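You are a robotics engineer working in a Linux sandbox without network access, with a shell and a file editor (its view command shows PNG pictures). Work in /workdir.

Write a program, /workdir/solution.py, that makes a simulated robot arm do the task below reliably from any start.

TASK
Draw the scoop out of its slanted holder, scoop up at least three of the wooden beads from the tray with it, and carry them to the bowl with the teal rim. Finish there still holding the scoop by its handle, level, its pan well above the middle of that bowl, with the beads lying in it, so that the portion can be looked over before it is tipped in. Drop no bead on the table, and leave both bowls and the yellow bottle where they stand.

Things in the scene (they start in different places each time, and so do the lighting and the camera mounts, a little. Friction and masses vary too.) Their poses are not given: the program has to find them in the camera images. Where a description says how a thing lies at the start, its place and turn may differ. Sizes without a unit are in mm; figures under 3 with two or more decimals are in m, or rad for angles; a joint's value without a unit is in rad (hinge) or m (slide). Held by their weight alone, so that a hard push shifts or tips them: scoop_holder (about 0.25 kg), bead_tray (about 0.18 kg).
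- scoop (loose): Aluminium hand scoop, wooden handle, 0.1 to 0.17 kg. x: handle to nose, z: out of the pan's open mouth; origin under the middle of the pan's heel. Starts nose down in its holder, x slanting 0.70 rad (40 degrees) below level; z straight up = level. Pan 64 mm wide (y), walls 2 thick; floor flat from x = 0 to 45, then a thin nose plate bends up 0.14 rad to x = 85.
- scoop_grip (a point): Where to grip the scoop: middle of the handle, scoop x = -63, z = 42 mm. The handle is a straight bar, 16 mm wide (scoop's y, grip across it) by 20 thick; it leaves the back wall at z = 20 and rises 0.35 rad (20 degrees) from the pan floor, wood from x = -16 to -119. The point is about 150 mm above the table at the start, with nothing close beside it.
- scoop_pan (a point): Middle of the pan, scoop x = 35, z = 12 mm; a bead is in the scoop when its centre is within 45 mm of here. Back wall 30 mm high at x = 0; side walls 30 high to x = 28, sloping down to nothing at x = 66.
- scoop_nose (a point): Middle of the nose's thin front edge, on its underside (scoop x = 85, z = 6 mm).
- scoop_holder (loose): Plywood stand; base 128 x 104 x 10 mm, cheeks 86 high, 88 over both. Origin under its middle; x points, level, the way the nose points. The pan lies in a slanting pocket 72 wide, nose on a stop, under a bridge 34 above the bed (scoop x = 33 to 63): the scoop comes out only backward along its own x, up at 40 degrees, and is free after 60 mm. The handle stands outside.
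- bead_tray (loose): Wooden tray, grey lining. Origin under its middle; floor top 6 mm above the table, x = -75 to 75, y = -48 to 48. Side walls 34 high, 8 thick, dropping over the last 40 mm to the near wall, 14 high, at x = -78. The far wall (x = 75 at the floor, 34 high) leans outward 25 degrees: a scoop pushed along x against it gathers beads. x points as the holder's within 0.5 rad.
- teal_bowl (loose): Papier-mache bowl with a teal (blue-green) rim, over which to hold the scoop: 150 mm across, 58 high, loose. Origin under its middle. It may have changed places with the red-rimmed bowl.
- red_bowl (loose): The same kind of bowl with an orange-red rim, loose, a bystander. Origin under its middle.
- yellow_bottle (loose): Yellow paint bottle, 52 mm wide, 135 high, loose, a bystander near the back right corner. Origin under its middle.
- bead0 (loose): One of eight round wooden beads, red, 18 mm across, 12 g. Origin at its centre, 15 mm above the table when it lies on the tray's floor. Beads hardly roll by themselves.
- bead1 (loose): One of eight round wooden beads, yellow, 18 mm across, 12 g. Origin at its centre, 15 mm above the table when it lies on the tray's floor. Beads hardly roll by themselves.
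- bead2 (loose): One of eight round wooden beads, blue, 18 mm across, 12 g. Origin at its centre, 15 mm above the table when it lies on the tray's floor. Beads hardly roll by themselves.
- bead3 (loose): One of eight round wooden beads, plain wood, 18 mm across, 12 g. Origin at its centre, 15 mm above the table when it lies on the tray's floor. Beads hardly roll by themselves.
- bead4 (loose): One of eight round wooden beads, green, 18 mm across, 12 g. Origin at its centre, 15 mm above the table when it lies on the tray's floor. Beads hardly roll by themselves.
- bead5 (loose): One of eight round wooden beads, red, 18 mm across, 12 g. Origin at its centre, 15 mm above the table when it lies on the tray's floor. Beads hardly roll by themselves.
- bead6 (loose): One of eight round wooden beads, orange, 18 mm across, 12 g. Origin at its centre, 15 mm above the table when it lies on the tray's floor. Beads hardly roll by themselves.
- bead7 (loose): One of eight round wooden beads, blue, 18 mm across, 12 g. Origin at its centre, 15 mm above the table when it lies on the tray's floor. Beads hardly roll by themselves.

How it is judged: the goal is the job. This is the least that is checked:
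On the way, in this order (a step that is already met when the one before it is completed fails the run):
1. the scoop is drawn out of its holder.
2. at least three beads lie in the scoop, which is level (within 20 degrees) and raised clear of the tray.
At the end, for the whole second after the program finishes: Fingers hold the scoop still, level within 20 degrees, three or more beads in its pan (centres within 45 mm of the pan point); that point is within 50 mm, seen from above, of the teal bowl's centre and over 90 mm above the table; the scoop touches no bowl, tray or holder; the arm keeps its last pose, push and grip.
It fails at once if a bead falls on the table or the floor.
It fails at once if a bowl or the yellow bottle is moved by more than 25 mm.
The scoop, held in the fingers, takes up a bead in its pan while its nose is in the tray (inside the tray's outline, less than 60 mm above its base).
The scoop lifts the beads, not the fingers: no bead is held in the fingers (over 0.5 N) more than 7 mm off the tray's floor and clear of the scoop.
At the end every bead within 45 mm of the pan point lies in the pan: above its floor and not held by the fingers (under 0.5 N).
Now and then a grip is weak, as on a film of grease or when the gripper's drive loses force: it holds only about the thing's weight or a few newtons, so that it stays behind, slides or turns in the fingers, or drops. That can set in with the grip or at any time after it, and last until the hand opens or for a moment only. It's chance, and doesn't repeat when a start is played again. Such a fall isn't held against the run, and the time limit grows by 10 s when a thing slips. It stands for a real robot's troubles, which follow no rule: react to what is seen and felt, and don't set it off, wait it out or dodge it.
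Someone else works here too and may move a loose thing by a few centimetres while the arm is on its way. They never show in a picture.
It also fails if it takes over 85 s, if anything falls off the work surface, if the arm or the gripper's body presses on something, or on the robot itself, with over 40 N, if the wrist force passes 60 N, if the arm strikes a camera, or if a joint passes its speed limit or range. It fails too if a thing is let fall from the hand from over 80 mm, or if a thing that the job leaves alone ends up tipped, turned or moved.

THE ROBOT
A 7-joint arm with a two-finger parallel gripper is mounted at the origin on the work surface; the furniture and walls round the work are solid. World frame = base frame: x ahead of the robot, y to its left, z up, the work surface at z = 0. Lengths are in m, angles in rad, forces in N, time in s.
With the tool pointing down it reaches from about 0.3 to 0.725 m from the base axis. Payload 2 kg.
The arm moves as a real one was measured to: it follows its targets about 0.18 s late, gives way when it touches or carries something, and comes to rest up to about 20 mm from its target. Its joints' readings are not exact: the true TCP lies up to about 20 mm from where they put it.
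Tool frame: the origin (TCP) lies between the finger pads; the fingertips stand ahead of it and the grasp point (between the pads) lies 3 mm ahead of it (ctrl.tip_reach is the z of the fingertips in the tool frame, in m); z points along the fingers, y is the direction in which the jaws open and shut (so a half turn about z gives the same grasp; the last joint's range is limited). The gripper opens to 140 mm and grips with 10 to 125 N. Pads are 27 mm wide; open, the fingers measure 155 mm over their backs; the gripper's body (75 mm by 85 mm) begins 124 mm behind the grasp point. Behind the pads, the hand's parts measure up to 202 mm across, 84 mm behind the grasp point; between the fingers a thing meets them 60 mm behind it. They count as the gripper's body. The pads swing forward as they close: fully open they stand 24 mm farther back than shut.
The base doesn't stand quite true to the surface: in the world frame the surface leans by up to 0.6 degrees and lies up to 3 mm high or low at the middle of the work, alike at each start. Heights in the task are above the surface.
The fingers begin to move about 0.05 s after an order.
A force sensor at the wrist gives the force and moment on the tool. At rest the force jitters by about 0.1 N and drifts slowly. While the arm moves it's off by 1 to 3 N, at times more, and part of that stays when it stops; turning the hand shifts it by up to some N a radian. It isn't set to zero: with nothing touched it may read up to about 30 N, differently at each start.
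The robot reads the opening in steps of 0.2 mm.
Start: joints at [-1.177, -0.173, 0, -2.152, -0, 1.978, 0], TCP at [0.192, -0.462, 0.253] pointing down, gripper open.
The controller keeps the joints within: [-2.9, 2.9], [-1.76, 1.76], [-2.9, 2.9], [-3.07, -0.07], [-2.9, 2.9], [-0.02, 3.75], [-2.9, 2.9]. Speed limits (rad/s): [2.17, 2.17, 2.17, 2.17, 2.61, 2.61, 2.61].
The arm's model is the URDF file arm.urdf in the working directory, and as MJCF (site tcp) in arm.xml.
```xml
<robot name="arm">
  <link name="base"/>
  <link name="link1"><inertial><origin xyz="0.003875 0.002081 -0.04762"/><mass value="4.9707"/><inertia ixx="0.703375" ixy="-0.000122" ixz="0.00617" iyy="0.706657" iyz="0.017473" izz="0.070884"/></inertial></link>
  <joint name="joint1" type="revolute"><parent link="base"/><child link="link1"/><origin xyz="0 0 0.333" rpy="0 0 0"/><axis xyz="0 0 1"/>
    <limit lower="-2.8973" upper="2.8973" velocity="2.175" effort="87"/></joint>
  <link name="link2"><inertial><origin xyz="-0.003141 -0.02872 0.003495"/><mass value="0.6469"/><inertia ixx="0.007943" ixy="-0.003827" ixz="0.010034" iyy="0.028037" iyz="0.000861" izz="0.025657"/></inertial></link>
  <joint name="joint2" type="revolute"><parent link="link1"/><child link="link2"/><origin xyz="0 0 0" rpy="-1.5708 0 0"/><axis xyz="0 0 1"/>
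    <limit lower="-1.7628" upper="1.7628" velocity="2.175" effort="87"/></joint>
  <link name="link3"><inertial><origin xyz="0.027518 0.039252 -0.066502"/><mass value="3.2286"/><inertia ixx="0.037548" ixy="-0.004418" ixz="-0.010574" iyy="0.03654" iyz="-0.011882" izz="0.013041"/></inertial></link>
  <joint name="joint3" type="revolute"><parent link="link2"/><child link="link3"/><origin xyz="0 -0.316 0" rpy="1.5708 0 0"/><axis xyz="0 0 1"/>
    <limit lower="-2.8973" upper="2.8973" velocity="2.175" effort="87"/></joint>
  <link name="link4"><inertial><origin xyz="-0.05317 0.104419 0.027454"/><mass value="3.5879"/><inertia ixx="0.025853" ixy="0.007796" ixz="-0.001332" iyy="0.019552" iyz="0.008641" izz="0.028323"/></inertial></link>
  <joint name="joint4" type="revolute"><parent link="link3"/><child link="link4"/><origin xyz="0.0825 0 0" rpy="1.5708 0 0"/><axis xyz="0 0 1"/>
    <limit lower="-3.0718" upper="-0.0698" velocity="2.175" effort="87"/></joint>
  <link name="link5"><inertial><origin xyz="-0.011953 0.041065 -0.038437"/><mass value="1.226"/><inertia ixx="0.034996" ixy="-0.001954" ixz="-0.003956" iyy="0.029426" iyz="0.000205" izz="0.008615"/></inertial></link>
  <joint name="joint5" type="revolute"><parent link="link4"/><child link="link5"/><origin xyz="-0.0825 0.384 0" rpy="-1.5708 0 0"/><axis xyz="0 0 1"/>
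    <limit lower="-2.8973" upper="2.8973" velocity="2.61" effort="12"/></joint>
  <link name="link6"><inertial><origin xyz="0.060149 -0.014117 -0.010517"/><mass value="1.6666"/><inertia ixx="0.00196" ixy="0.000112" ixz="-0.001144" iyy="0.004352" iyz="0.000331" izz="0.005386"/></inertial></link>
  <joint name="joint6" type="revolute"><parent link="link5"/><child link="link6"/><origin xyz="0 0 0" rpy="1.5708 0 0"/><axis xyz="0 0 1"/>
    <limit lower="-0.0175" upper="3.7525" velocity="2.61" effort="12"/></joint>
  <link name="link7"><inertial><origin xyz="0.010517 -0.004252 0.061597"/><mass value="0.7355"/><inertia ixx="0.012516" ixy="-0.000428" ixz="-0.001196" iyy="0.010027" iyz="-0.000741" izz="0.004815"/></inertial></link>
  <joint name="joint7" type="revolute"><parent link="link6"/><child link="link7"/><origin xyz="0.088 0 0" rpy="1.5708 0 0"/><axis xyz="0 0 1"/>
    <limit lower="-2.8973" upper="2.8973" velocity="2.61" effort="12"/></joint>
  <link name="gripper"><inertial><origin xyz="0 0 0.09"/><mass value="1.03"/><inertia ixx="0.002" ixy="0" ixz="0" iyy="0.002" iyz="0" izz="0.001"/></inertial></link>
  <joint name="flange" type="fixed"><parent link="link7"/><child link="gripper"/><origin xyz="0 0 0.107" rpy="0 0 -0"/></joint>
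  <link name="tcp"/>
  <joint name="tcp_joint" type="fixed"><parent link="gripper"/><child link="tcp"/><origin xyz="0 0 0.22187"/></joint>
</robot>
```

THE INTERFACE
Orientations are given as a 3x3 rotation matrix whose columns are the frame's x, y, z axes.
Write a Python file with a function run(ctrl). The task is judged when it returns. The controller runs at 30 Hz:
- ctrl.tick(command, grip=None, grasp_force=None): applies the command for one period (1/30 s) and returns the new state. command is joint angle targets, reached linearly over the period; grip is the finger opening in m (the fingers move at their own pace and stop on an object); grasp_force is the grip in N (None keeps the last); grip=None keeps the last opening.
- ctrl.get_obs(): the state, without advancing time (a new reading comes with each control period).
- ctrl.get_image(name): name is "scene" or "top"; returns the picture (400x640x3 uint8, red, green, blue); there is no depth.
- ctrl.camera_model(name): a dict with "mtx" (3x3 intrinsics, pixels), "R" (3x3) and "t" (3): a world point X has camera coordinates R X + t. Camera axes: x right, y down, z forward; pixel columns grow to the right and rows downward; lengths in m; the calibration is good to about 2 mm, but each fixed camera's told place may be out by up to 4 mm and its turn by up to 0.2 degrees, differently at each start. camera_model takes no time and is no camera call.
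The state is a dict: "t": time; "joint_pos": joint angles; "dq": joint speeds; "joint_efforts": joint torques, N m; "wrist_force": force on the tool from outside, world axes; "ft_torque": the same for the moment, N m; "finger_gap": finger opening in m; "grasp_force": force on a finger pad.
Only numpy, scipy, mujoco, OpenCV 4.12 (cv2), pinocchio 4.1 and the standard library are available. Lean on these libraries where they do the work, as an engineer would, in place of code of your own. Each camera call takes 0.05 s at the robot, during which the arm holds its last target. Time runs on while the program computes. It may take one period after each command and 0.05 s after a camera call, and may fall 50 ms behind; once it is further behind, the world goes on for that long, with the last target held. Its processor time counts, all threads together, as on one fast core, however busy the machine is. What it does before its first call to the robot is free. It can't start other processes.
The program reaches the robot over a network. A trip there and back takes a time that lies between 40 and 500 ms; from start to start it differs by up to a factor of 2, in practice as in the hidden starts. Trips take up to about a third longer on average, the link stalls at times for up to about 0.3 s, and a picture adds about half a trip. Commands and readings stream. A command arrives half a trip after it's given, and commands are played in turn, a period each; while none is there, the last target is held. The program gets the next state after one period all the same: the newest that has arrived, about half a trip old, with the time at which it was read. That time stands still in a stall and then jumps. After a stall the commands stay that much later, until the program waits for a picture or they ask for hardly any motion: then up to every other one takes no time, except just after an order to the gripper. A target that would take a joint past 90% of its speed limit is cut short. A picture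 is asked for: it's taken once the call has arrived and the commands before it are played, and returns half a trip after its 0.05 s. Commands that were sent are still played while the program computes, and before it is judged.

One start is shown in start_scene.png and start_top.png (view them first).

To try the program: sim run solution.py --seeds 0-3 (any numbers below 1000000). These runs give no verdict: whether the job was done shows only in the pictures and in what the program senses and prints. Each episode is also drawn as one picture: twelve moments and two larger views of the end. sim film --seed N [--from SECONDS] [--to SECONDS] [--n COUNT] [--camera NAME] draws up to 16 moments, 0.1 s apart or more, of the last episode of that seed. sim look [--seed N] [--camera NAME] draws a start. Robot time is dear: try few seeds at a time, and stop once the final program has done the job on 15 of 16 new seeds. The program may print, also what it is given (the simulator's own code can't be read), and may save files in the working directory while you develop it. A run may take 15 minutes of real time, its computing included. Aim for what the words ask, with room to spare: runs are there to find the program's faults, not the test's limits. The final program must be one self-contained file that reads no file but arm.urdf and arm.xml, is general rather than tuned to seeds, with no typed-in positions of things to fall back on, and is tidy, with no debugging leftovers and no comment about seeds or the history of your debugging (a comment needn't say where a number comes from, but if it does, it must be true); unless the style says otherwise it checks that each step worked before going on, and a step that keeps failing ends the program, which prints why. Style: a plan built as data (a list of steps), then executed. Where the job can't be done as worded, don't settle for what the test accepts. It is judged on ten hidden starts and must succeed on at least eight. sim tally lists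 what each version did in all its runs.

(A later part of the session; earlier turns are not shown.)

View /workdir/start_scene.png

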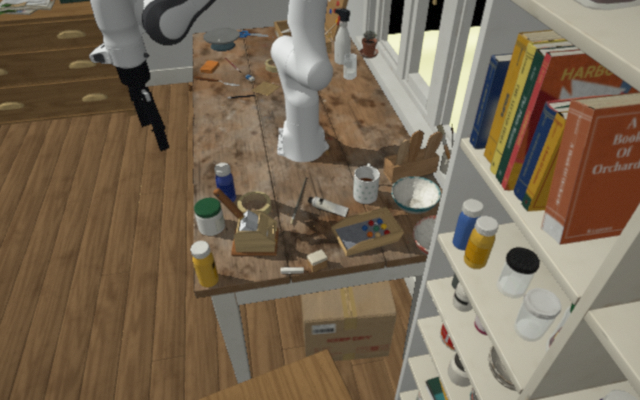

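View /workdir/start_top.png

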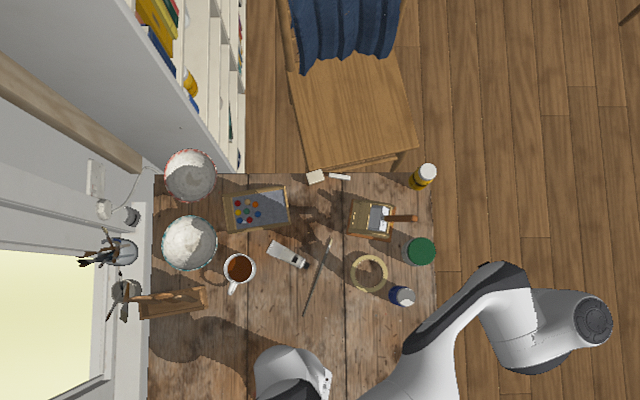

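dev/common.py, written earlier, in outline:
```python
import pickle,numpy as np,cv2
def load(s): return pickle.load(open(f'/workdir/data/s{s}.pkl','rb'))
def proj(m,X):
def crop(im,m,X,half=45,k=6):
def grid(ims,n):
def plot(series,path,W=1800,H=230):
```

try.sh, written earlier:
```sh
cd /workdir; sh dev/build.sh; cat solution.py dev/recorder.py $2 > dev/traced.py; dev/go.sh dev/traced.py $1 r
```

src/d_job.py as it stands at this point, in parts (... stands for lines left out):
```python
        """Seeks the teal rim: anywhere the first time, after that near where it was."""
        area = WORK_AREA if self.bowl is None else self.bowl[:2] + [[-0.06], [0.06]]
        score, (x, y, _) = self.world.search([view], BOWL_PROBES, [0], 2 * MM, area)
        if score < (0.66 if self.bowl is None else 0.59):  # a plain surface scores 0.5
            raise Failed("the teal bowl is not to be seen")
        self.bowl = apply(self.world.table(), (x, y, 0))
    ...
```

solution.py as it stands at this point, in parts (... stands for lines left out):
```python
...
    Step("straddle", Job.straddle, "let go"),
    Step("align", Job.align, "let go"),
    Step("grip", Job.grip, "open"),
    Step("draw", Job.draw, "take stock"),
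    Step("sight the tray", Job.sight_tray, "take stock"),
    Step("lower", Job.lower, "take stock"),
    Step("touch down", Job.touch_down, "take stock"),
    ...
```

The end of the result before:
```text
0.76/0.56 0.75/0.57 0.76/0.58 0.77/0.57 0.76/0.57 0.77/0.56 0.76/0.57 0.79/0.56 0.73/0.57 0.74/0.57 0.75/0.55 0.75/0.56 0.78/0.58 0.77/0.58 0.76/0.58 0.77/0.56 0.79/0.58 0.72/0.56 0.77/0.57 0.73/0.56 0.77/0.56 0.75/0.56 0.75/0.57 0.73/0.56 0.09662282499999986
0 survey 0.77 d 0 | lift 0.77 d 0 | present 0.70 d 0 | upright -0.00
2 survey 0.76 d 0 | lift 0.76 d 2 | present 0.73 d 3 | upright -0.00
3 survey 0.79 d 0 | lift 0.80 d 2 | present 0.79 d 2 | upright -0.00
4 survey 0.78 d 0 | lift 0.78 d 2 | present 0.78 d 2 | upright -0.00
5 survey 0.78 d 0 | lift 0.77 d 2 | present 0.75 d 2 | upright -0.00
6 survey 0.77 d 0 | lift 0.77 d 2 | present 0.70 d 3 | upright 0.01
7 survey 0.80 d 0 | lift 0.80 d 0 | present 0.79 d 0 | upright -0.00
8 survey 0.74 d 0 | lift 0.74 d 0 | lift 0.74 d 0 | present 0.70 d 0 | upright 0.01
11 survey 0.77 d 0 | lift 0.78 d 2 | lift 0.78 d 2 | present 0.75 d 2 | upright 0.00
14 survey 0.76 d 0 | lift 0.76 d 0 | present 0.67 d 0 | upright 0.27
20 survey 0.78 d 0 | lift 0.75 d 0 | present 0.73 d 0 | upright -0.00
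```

```bash
cd /workdir; sed -i 's/(0.66 if self.bowl is None/(0.65 if self.bowl is None/' src/d_job.py; sh dev/try.sh 1,12,13,15,16,17,19,22 | grep -v "data/r_\|printed\|drawn"
```

```text
seed 1: ran (32.77 s, 1.61 s of it while the program computed)
  peaks (forces smoothed over 0.04 s; joint_speed as a share of its limit): {'wrist_N': 4.68, 'joint_speed': 0.36}
    The scoop holds 6 beads over the teal bowl.
seed 12: ran (36.14 s, 1.62 s of it while the program computed)
  peaks (forces smoothed over 0.04 s; joint_speed as a share of its limit): {'wrist_N': 4.2, 'joint_speed': 0.3}
    The scoop holds 5 beads over the teal bowl.
seed 13: ran (33.03 s, 1.62 s of it while the program computed)
  peaks (forces smoothed over 0.04 s; joint_speed as a share of its limit): {'wrist_N': 4.22, 'joint_speed': 0.29}
    The scoop holds 4 beads over the teal bowl.
seed 15: ran (33.93 s, 1.52 s of it while the program computed)
  peaks (forces smoothed over 0.04 s; joint_speed as a share of its limit): {'wrist_N': 5.1, 'joint_speed': 0.31}
    The scoop holds 6 beads over the teal bowl.
seed 16: ran (33.35 s, 1.74 s of it while the program computed)
  peaks (forces smoothed over 0.04 s; joint_speed as a share of its limit): {'wrist_N': 4.53, 'joint_speed': 0.35}
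    The scoop holds 5 beads over the teal bowl.
seed 17: ran (32.83 s, 2.06 s of it while the program computed)
  peaks (forces smoothed over 0.04 s; joint_speed as a share of its limit): {'wrist_N': 3.46, 'joint_speed': 0.33}
    The scoop holds 6 beads over the teal bowl.
seed 19: ran (34.88 s, 1.63 s of it while the program computed)
  peaks (forces smoothed over 0.04 s; joint_speed as a share of its limit): {'wrist_N': 4.32, 'joint_speed': 0.31}
    The scoop holds 5 beads over the teal bowl.
seed 22: ran (33.97 s, 1.41 s of it while the program computed)
  peaks (forces smoothed over 0.04 s; joint_speed as a share of its limit): {'wrist_N': 4.37, 'joint_speed': 0.34}
    The scoop holds 5 beads over the teal bowl.
8 run
```

```bash
cd /workdir; export OPENBLAS_NUM_THREADS=1; cat > dev/audit.py <<'E'
import sys,time,glob; sys.path[:0]=['dev','.']
from common import *; import solution as S; from solution import *
S.SHAPES['bottle']=[(WOOD,np.array(ring(26,0,16)+ring(26,110,16)+ring(21,135,16))*MM)]
M=Model(); ims=[]
G=lambda n:[g for g in range(M.m.ngeom) if M.m.geom(g).name.startswith(n)]
hand=G('left')+G('right')+G('arm')[-3:]
def dist(A,B): return min(mujoco.mj_geomDistance(M.m,M.d,a,b,.08,None) for a in A for b in B)*1e3
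for s in sys.argv[1:]:
    R=pickle.load(open(f'data/r_{s}.pkl','rb')); W=World(M); W.x=R['fits'][0]['x']
    V=[View(*R['pics'][k]) for k in (0,1)]
    for v in V: v.match[99]=ramp(v.hue[...,1],.5,.65)*ramp(v.hue[...,0],.4,.6)
    b=W.search(V[1:],probes(99,[(26*np.cos(a),26*np.sin(a),z) for a in(-1,-.3,.3,1) for z in(8,30,85,100)])+probes(GREY,[(0,0,135),(20,0,125)]),[0],3e-3,((.3,-.42),(.6,-.15)))[1]
    best={}; names=[n for n,t in R['steps']]; T=[t for n,t in R['steps']]
    for q,o,c,x,par,base,z,trim in R['log'][::3]:
        W.x,W.scoop_parent,W.scoop_base=x,par,base; p=W.poses(o['joint_pos'],o['finger_gap']); p['bottle']=pose((*b[:2],0)); M.arrange(W.joints(o['joint_pos']),p)
        st=names[np.searchsorted(T,o['t']-.3,'right')-1]
        c={'bottle':dist(hand+(G('scoop') if par=='hand' else []),G('bottle')),'hand-holder':dist(hand,G('holder')),'hand-tray':dist(hand,G('tray'))}
        if par=='hand' and st not in('draw','grip'): c['scoop-holder']=dist(G('scoop'),G('holder'))
        for k,v in c.items():
            if v<best.get(k,(99,))[0]: best[k]=(round(v),st)
    tr=[f['x'][BLOCK['tray']] for f in R['fits']]; ho=[f['x'][BLOCK['holder']] for f in R['fits']]
    print(s,np.round(b[:2],2),best,'tray',np.round((tr[-1]-tr[0])*1e3),'holder',np.round((ho[-1]-ho[0])*1e3))
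    last=[k for k,p in enumerate(R['pics']) if p[0]=='top'][-1]; a,e=R['pics'][0][1],R['pics'][last][1]
    ims.append(cv2.resize(cv2.addWeighted(a,.45,e,.55,0)[135:310,145:460,::-1],None,fx=1.55,fy=1.55,interpolation=cv2.INTER_CUBIC))
cv2.imwrite('/tmp/a.png',grid(ims,4))
E
python dev/audit.py 0 1 2 3 4 5 7 8 11 12 13 15 16 17 19 20 22 6
```

View /tmp/a.png

```text
0 [ 0.38 -0.25] {'bottle': (0, 'draw'), 'hand-holder': (0, 'grip'), 'hand-tray': (0, 'stroke'), 'scoop-holder': (0, 'sight the tray')} tray [ 0. -2. -4.] holder [ 0. -2. -6.]
1 [ 0.45 -0.23] {'bottle': (-36, 'draw'), 'hand-holder': (0, 'touch down'), 'hand-tray': (0, 'stroke'), 'scoop-holder': (0, 'sight the tray')} tray [ 1. -1.  6.] holder [ 0. -1. -0.]
2 [ 0.53 -0.34] {'bottle': (0, 'straddle'), 'hand-holder': (0, 'straddle'), 'hand-tray': (0, 'stroke'), 'scoop-holder': (0, 'sight the tray')} tray [-1. -1. -7.] holder [-1. -1. -2.]
3 [ 0.52 -0.35] {'bottle': (0, 'draw'), 'hand-holder': (0, 'grip'), 'hand-tray': (0, 'stroke'), 'scoop-holder': (41, 'sight the tray')} tray [-1.  2. -4.] holder [-1.  1. -6.]
4 [ 0.52 -0.36] {'bottle': (0, 'draw'), 'hand-holder': (0, 'straddle'), 'hand-tray': (0, 'stroke'), 'scoop-holder': (0, 'sight the tray')} tray [ 3. -0. -4.] holder [ 2. -0.  1.]
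5 [ 0.52 -0.35] {'bottle': (0, 'straddle'), 'hand-holder': (0, 'straddle'), 'hand-tray': (0, 'stroke'), 'scoop-holder': (0, 'sight the tray')} tray [ 1.  1. -5.] holder [1. 1. 1.]
7 [ 0.52 -0.35] {'bottle': (80, 'present'), 'hand-holder': (0, 'grip'), 'hand-tray': (0, 'stroke'), 'scoop-holder': (0, 'reseat')} tray [-1. -1.  8.] holder [-1. -1. -0.]
8 [ 0.53 -0.36] {'bottle': (79, 'draw'), 'hand-holder': (0, 'straddle'), 'hand-tray': (0, 'stroke'), 'scoop-holder': (0, 'sight the tray')} tray [0. 0. 5.] holder [-0. -0. -0.]
11 [ 0.49 -0.21] {'bottle': (-20, 'grip'), 'hand-holder': (0, 'grip'), 'hand-tray': (0, 'stroke'), 'scoop-holder': (0, 'sight the tray')} tray [ 2.  0. -2.] holder [ 2.  0. -4.]
12 [ 0.52 -0.34] {'bottle': (0, 'draw'), 'hand-holder': (0, 'grip'), 'hand-tray': (0, 'stroke'), 'scoop-holder': (0, 'sight the tray')} tray [ 1. -1. 19.] holder [ 0. -1.  1.]
13 [ 0.51 -0.34] {'bottle': (0, 'draw'), 'hand-holder': (0, 'sight the tray'), 'hand-tray': (0, 'stroke'), 'scoop-holder': (0, 'sight the tray')} tray [ 0. -1.  3.] holder [-0. -1. -7.]
15 [ 0.52 -0.33] {'bottle': (47, 'draw'), 'hand-holder': (0, 'sight the tray'), 'hand-tray': (0, 'stroke'), 'scoop-holder': (0, 'sight the tray')} tray [ 1. -2. 11.] holder [-1. -1.  4.]
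16 [ 0.53 -0.34] {'bottle': (49, 'draw'), 'hand-holder': (0, 'align'), 'hand-tray': (0, 'stroke'), 'scoop-holder': (0, 'sight the tray')} tray [ 1.  0. 14.] holder [ 0.  0. -2.]
17 [ 0.48 -0.2 ] {'bottle': (-24, 'draw'), 'hand-holder': (0, 'sight the tray'), 'hand-tray': (0, 'stroke'), 'scoop-holder': (0, 'sight the tray')} tray [ 1. -1. 13.] holder [ 1. -1. -0.]
19 [ 0.47 -0.18] {'bottle': (-34, 'draw'), 'hand-holder': (0, 'sight the tray'), 'hand-tray': (0, 'stroke'), 'scoop-holder': (0, 'sight the tray')} tray [ 1. -1.  6.] holder [ 1. -1. -3.]
20 [ 0.52 -0.36] {'bottle': (28, 'draw'), 'hand-holder': (0, 'grip'), 'hand-tray': (0, 'lift'), 'scoop-holder': (0, 'sight the tray')} tray [0. 1. 2.] holder [-1.  2. -2.]
22 [ 0.49 -0.33] {'bottle': (0, 'grip'), 'hand-holder': (0, 'align'), 'hand-tray': (0, 'stroke'), 'scoop-holder': (0, 'sight the tray')} tray [ 1. -1. -1.] holder [ 1. -1.  2.]
6 [ 0.53 -0.35] {'bottle': (0, 'grip'), 'hand-holder': (0, 'grip'), 'hand-tray': (0, 'let go'), 'scoop-holder': (0, 'sight the tray')} tray [-1.  1.  2.] holder [-2.  1. -1.]
```

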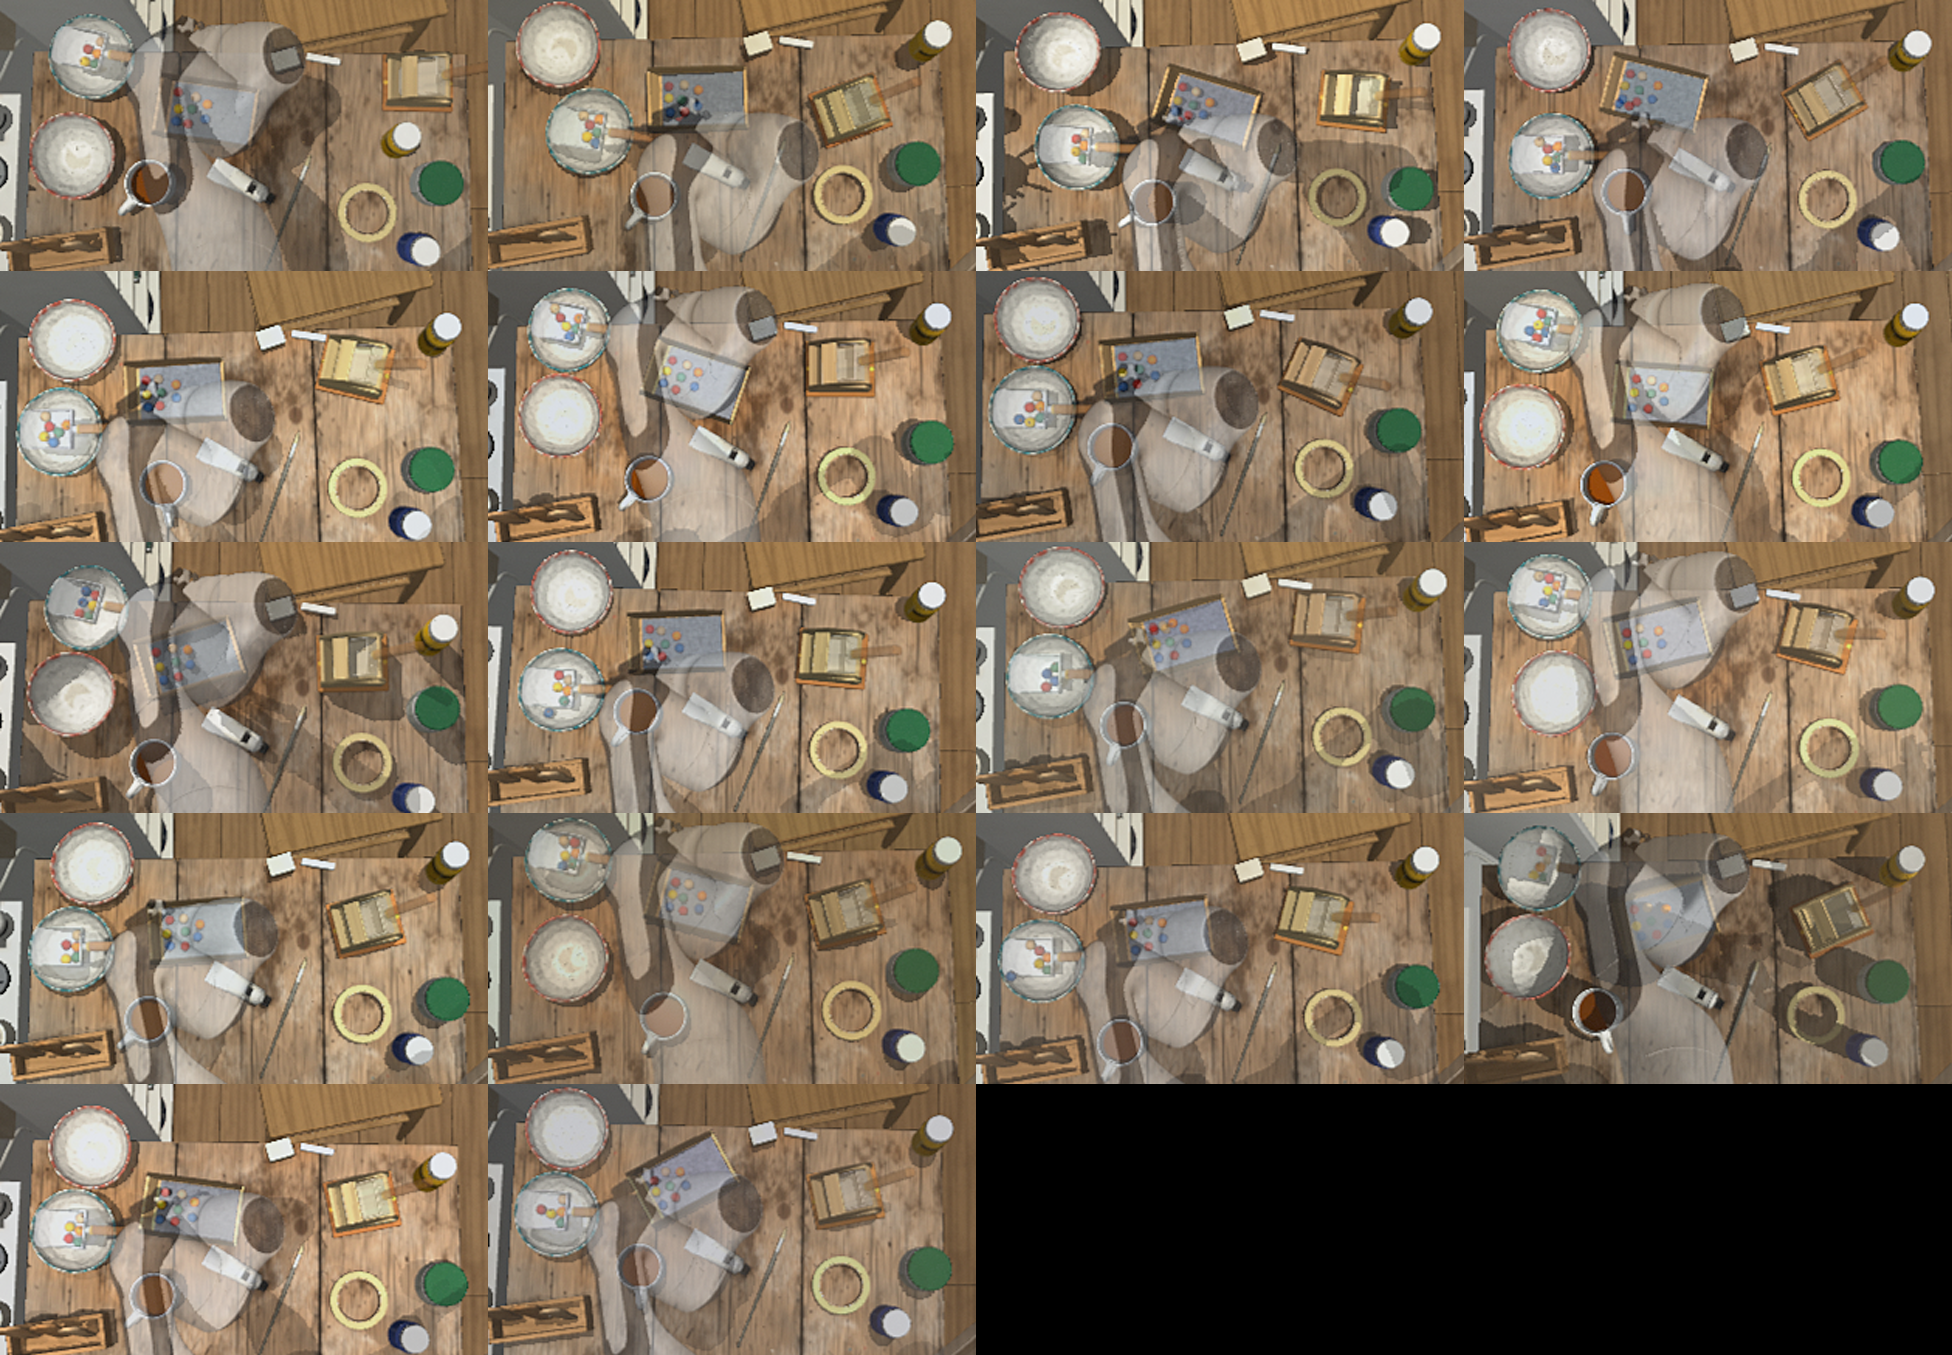

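```bash
cd /workdir; export OPENBLAS_NUM_THREADS=1; cat > dev/audit.py <<'E'
import sys,time,glob; sys.path[:0]=['dev','.']
from common import *; import solution as S; from solution import *
from scipy.spatial import cKDTree
M=Model(); ims=[]
PT={n:edge_points([(0,p) for m,p in parts])[0] for n,parts in SHAPES.items()}
PT['bottle']=np.array(sum([ring(26 if z<112 else 21,z,24) for z in range(60,136,5)],[]))*MM
PT['body']=np.array(sum([ring(50,z,24) for z in range(-260,-120,10)],[]))*MM
TR={n:cKDTree(p) for n,p in PT.items()}
for s in sys.argv[1:]:
    R=pickle.load(open(f'data/r_{s}.pkl','rb')); W=World(M); W.x=R['fits'][0]['x']
    V=[View(*R['pics'][k]) for k in (0,1)]
    for k,v in enumerate(V):
        L=np.log(R['pics'][k][1]+8.); v.match[99]=ramp(L[...,1]-L[...,2],.55,.9).astype(np.float32)
    b=W.search(V[1:],probes(99,[(26*np.cos(a),26*np.sin(a),z) for a in(-1,-.3,.3,1) for z in(8,30,85,100)])+probes(GREY,[(0,0,135),(20,0,125)]),[0],3e-3,((.3,-.42),(.6,-.15)))[1]
    best={}; names=[n for n,t in R['steps']]; T=[t for n,t in R['steps']]
    for q,o,c,x,par,base,z,trim in R['log'][::3]:
        W.x,W.scoop_parent,W.scoop_base=x,par,base; p=W.poses(o['joint_pos'],o['finger_gap']); p['bottle']=pose((*b[:2],0)); p['body']=p['hand']
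        dist=lambda A,b:min(TR[b].query(apply(inverse(p[b])@p[a],PT[a][::2]),distance_upper_bound=.1)[0].min() for a in A)*1e3
        st=names[np.searchsorted(T,o['t']-.3,'right')-1]; hand=['left','right','body']
        c={'bottle':dist(hand+(['scoop'] if par=='hand' else []),'bottle'),'hand-holder':dist(hand,'holder'),'hand-tray':dist(hand,'tray')}
        if par=='hand' and st not in('draw','grip','reseat','take stock'): c['scoop-holder']=dist(['scoop'],'holder')
        for k,v in c.items():
            if v<best.get(k,(99,))[0]: best[k]=(round(v),st)
    print(s,np.round(b[:2],2),best)
    for st in('lift','present'):
        f=[f for f in R['fits'] if f['step']==st][-1:]
        if not f: continue
        f=f[0]; W.x,W.scoop_parent,W.scoop_base=f['x'],f['parent'],f['base']; k=f['views'][0]; v=View(*R['pics'][k]); sc=W.poses(v.q)['scoop']
        im=overlay(S,W,v,R['pics'][k][1],[],(sc@PAN)[:3,3],32,3); cv2.putText(im,s,(3,14),0,.5,(0,0,255),2); ims.append(im)
cv2.imwrite('/tmp/a.png',grid(ims,10))
E
python dev/audit.py 0 1 2 3 4 5 7 8 11 12 13 15 16 17 19 20 22 6
```

View /tmp/a.png

```text
0 [ 0.39 -0.25] {'hand-holder': (44, 'grip'), 'bottle': (26, 'sight the tray'), 'scoop-holder': (41, 'sight the tray'), 'hand-tray': (12, 'lift')}
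1 [ 0.52 -0.35] {'bottle': (52, 'draw'), 'hand-holder': (34, 'lift'), 'scoop-holder': (39, 'sight the tray'), 'hand-tray': (13, 'lift')}
2 [ 0.53 -0.35] {'bottle': (44, 'draw'), 'hand-holder': (38, 'lift'), 'scoop-holder': (41, 'sight the tray'), 'hand-tray': (10, 'lift')}
3 [ 0.52 -0.35] {'bottle': (47, 'draw'), 'hand-holder': (45, 'grip'), 'scoop-holder': (42, 'sight the tray'), 'hand-tray': (14, 'lift')}
4 [ 0.52 -0.35] {'bottle': (34, 'draw'), 'hand-holder': (44, 'grip'), 'scoop-holder': (42, 'sight the tray'), 'hand-tray': (9, 'lift')}
5 [ 0.53 -0.35] {'bottle': (50, 'draw'), 'hand-holder': (42, 'lift'), 'scoop-holder': (42, 'sight the tray'), 'hand-tray': (12, 'lift')}
7 [ 0.52 -0.35] {'hand-holder': (44, 'grip'), 'bottle': (86, 'draw'), 'scoop-holder': (46, 'sight the tray'), 'hand-tray': (11, 'stroke')}
8 [ 0.53 -0.35] {'hand-holder': (29, 'lift'), 'bottle': (78, 'draw'), 'scoop-holder': (26, 'carry on'), 'hand-tray': (12, 'lift')}
11 [ 0.48 -0.32] {'bottle': (27, 'draw'), 'hand-holder': (45, 'grip'), 'scoop-holder': (44, 'sight the tray'), 'hand-tray': (9, 'lift')}
12 [ 0.53 -0.34] {'hand-holder': (45, 'align'), 'bottle': (71, 'draw'), 'scoop-holder': (41, 'sight the tray'), 'hand-tray': (12, 'lift')}
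13 [ 0.52 -0.34] {'bottle': (49, 'draw'), 'hand-holder': (31, 'lift'), 'scoop-holder': (36, 'sight the tray'), 'hand-tray': (11, 'stroke')}
15 [ 0.52 -0.34] {'bottle': (59, 'draw'), 'hand-holder': (45, 'grip'), 'scoop-holder': (42, 'sight the tray'), 'hand-tray': (13, 'lift')}
16 [ 0.53 -0.35] {'bottle': (50, 'draw'), 'hand-holder': (45, 'align'), 'scoop-holder': (41, 'sight the tray'), 'hand-tray': (13, 'lift')}
17 [ 0.52 -0.35] {'hand-holder': (32, 'lift'), 'bottle': (59, 'draw'), 'scoop-holder': (42, 'sight the tray'), 'hand-tray': (12, 'stroke')}
19 [ 0.52 -0.35] {'hand-holder': (43, 'sight the tray'), 'bottle': (85, 'draw'), 'scoop-holder': (41, 'sight the tray'), 'hand-tray': (10, 'lift')}
20 [ 0.52 -0.36] {'bottle': (27, 'draw'), 'hand-holder': (45, 'straddle'), 'scoop-holder': (42, 'sight the tray'), 'hand-tray': (13, 'lift')}
22 [ 0.49 -0.32] {'bottle': (13, 'draw'), 'hand-holder': (45, 'grip'), 'scoop-holder': (42, 'sight the tray'), 'hand-tray': (13, 'lift')}
6 [ 0.53 -0.35] {'hand-holder': (45, 'straddle'), 'bottle': (58, 'draw'), 'scoop-holder': (48, 'sight the tray'), 'hand-tray': (12, 'lift')}
```

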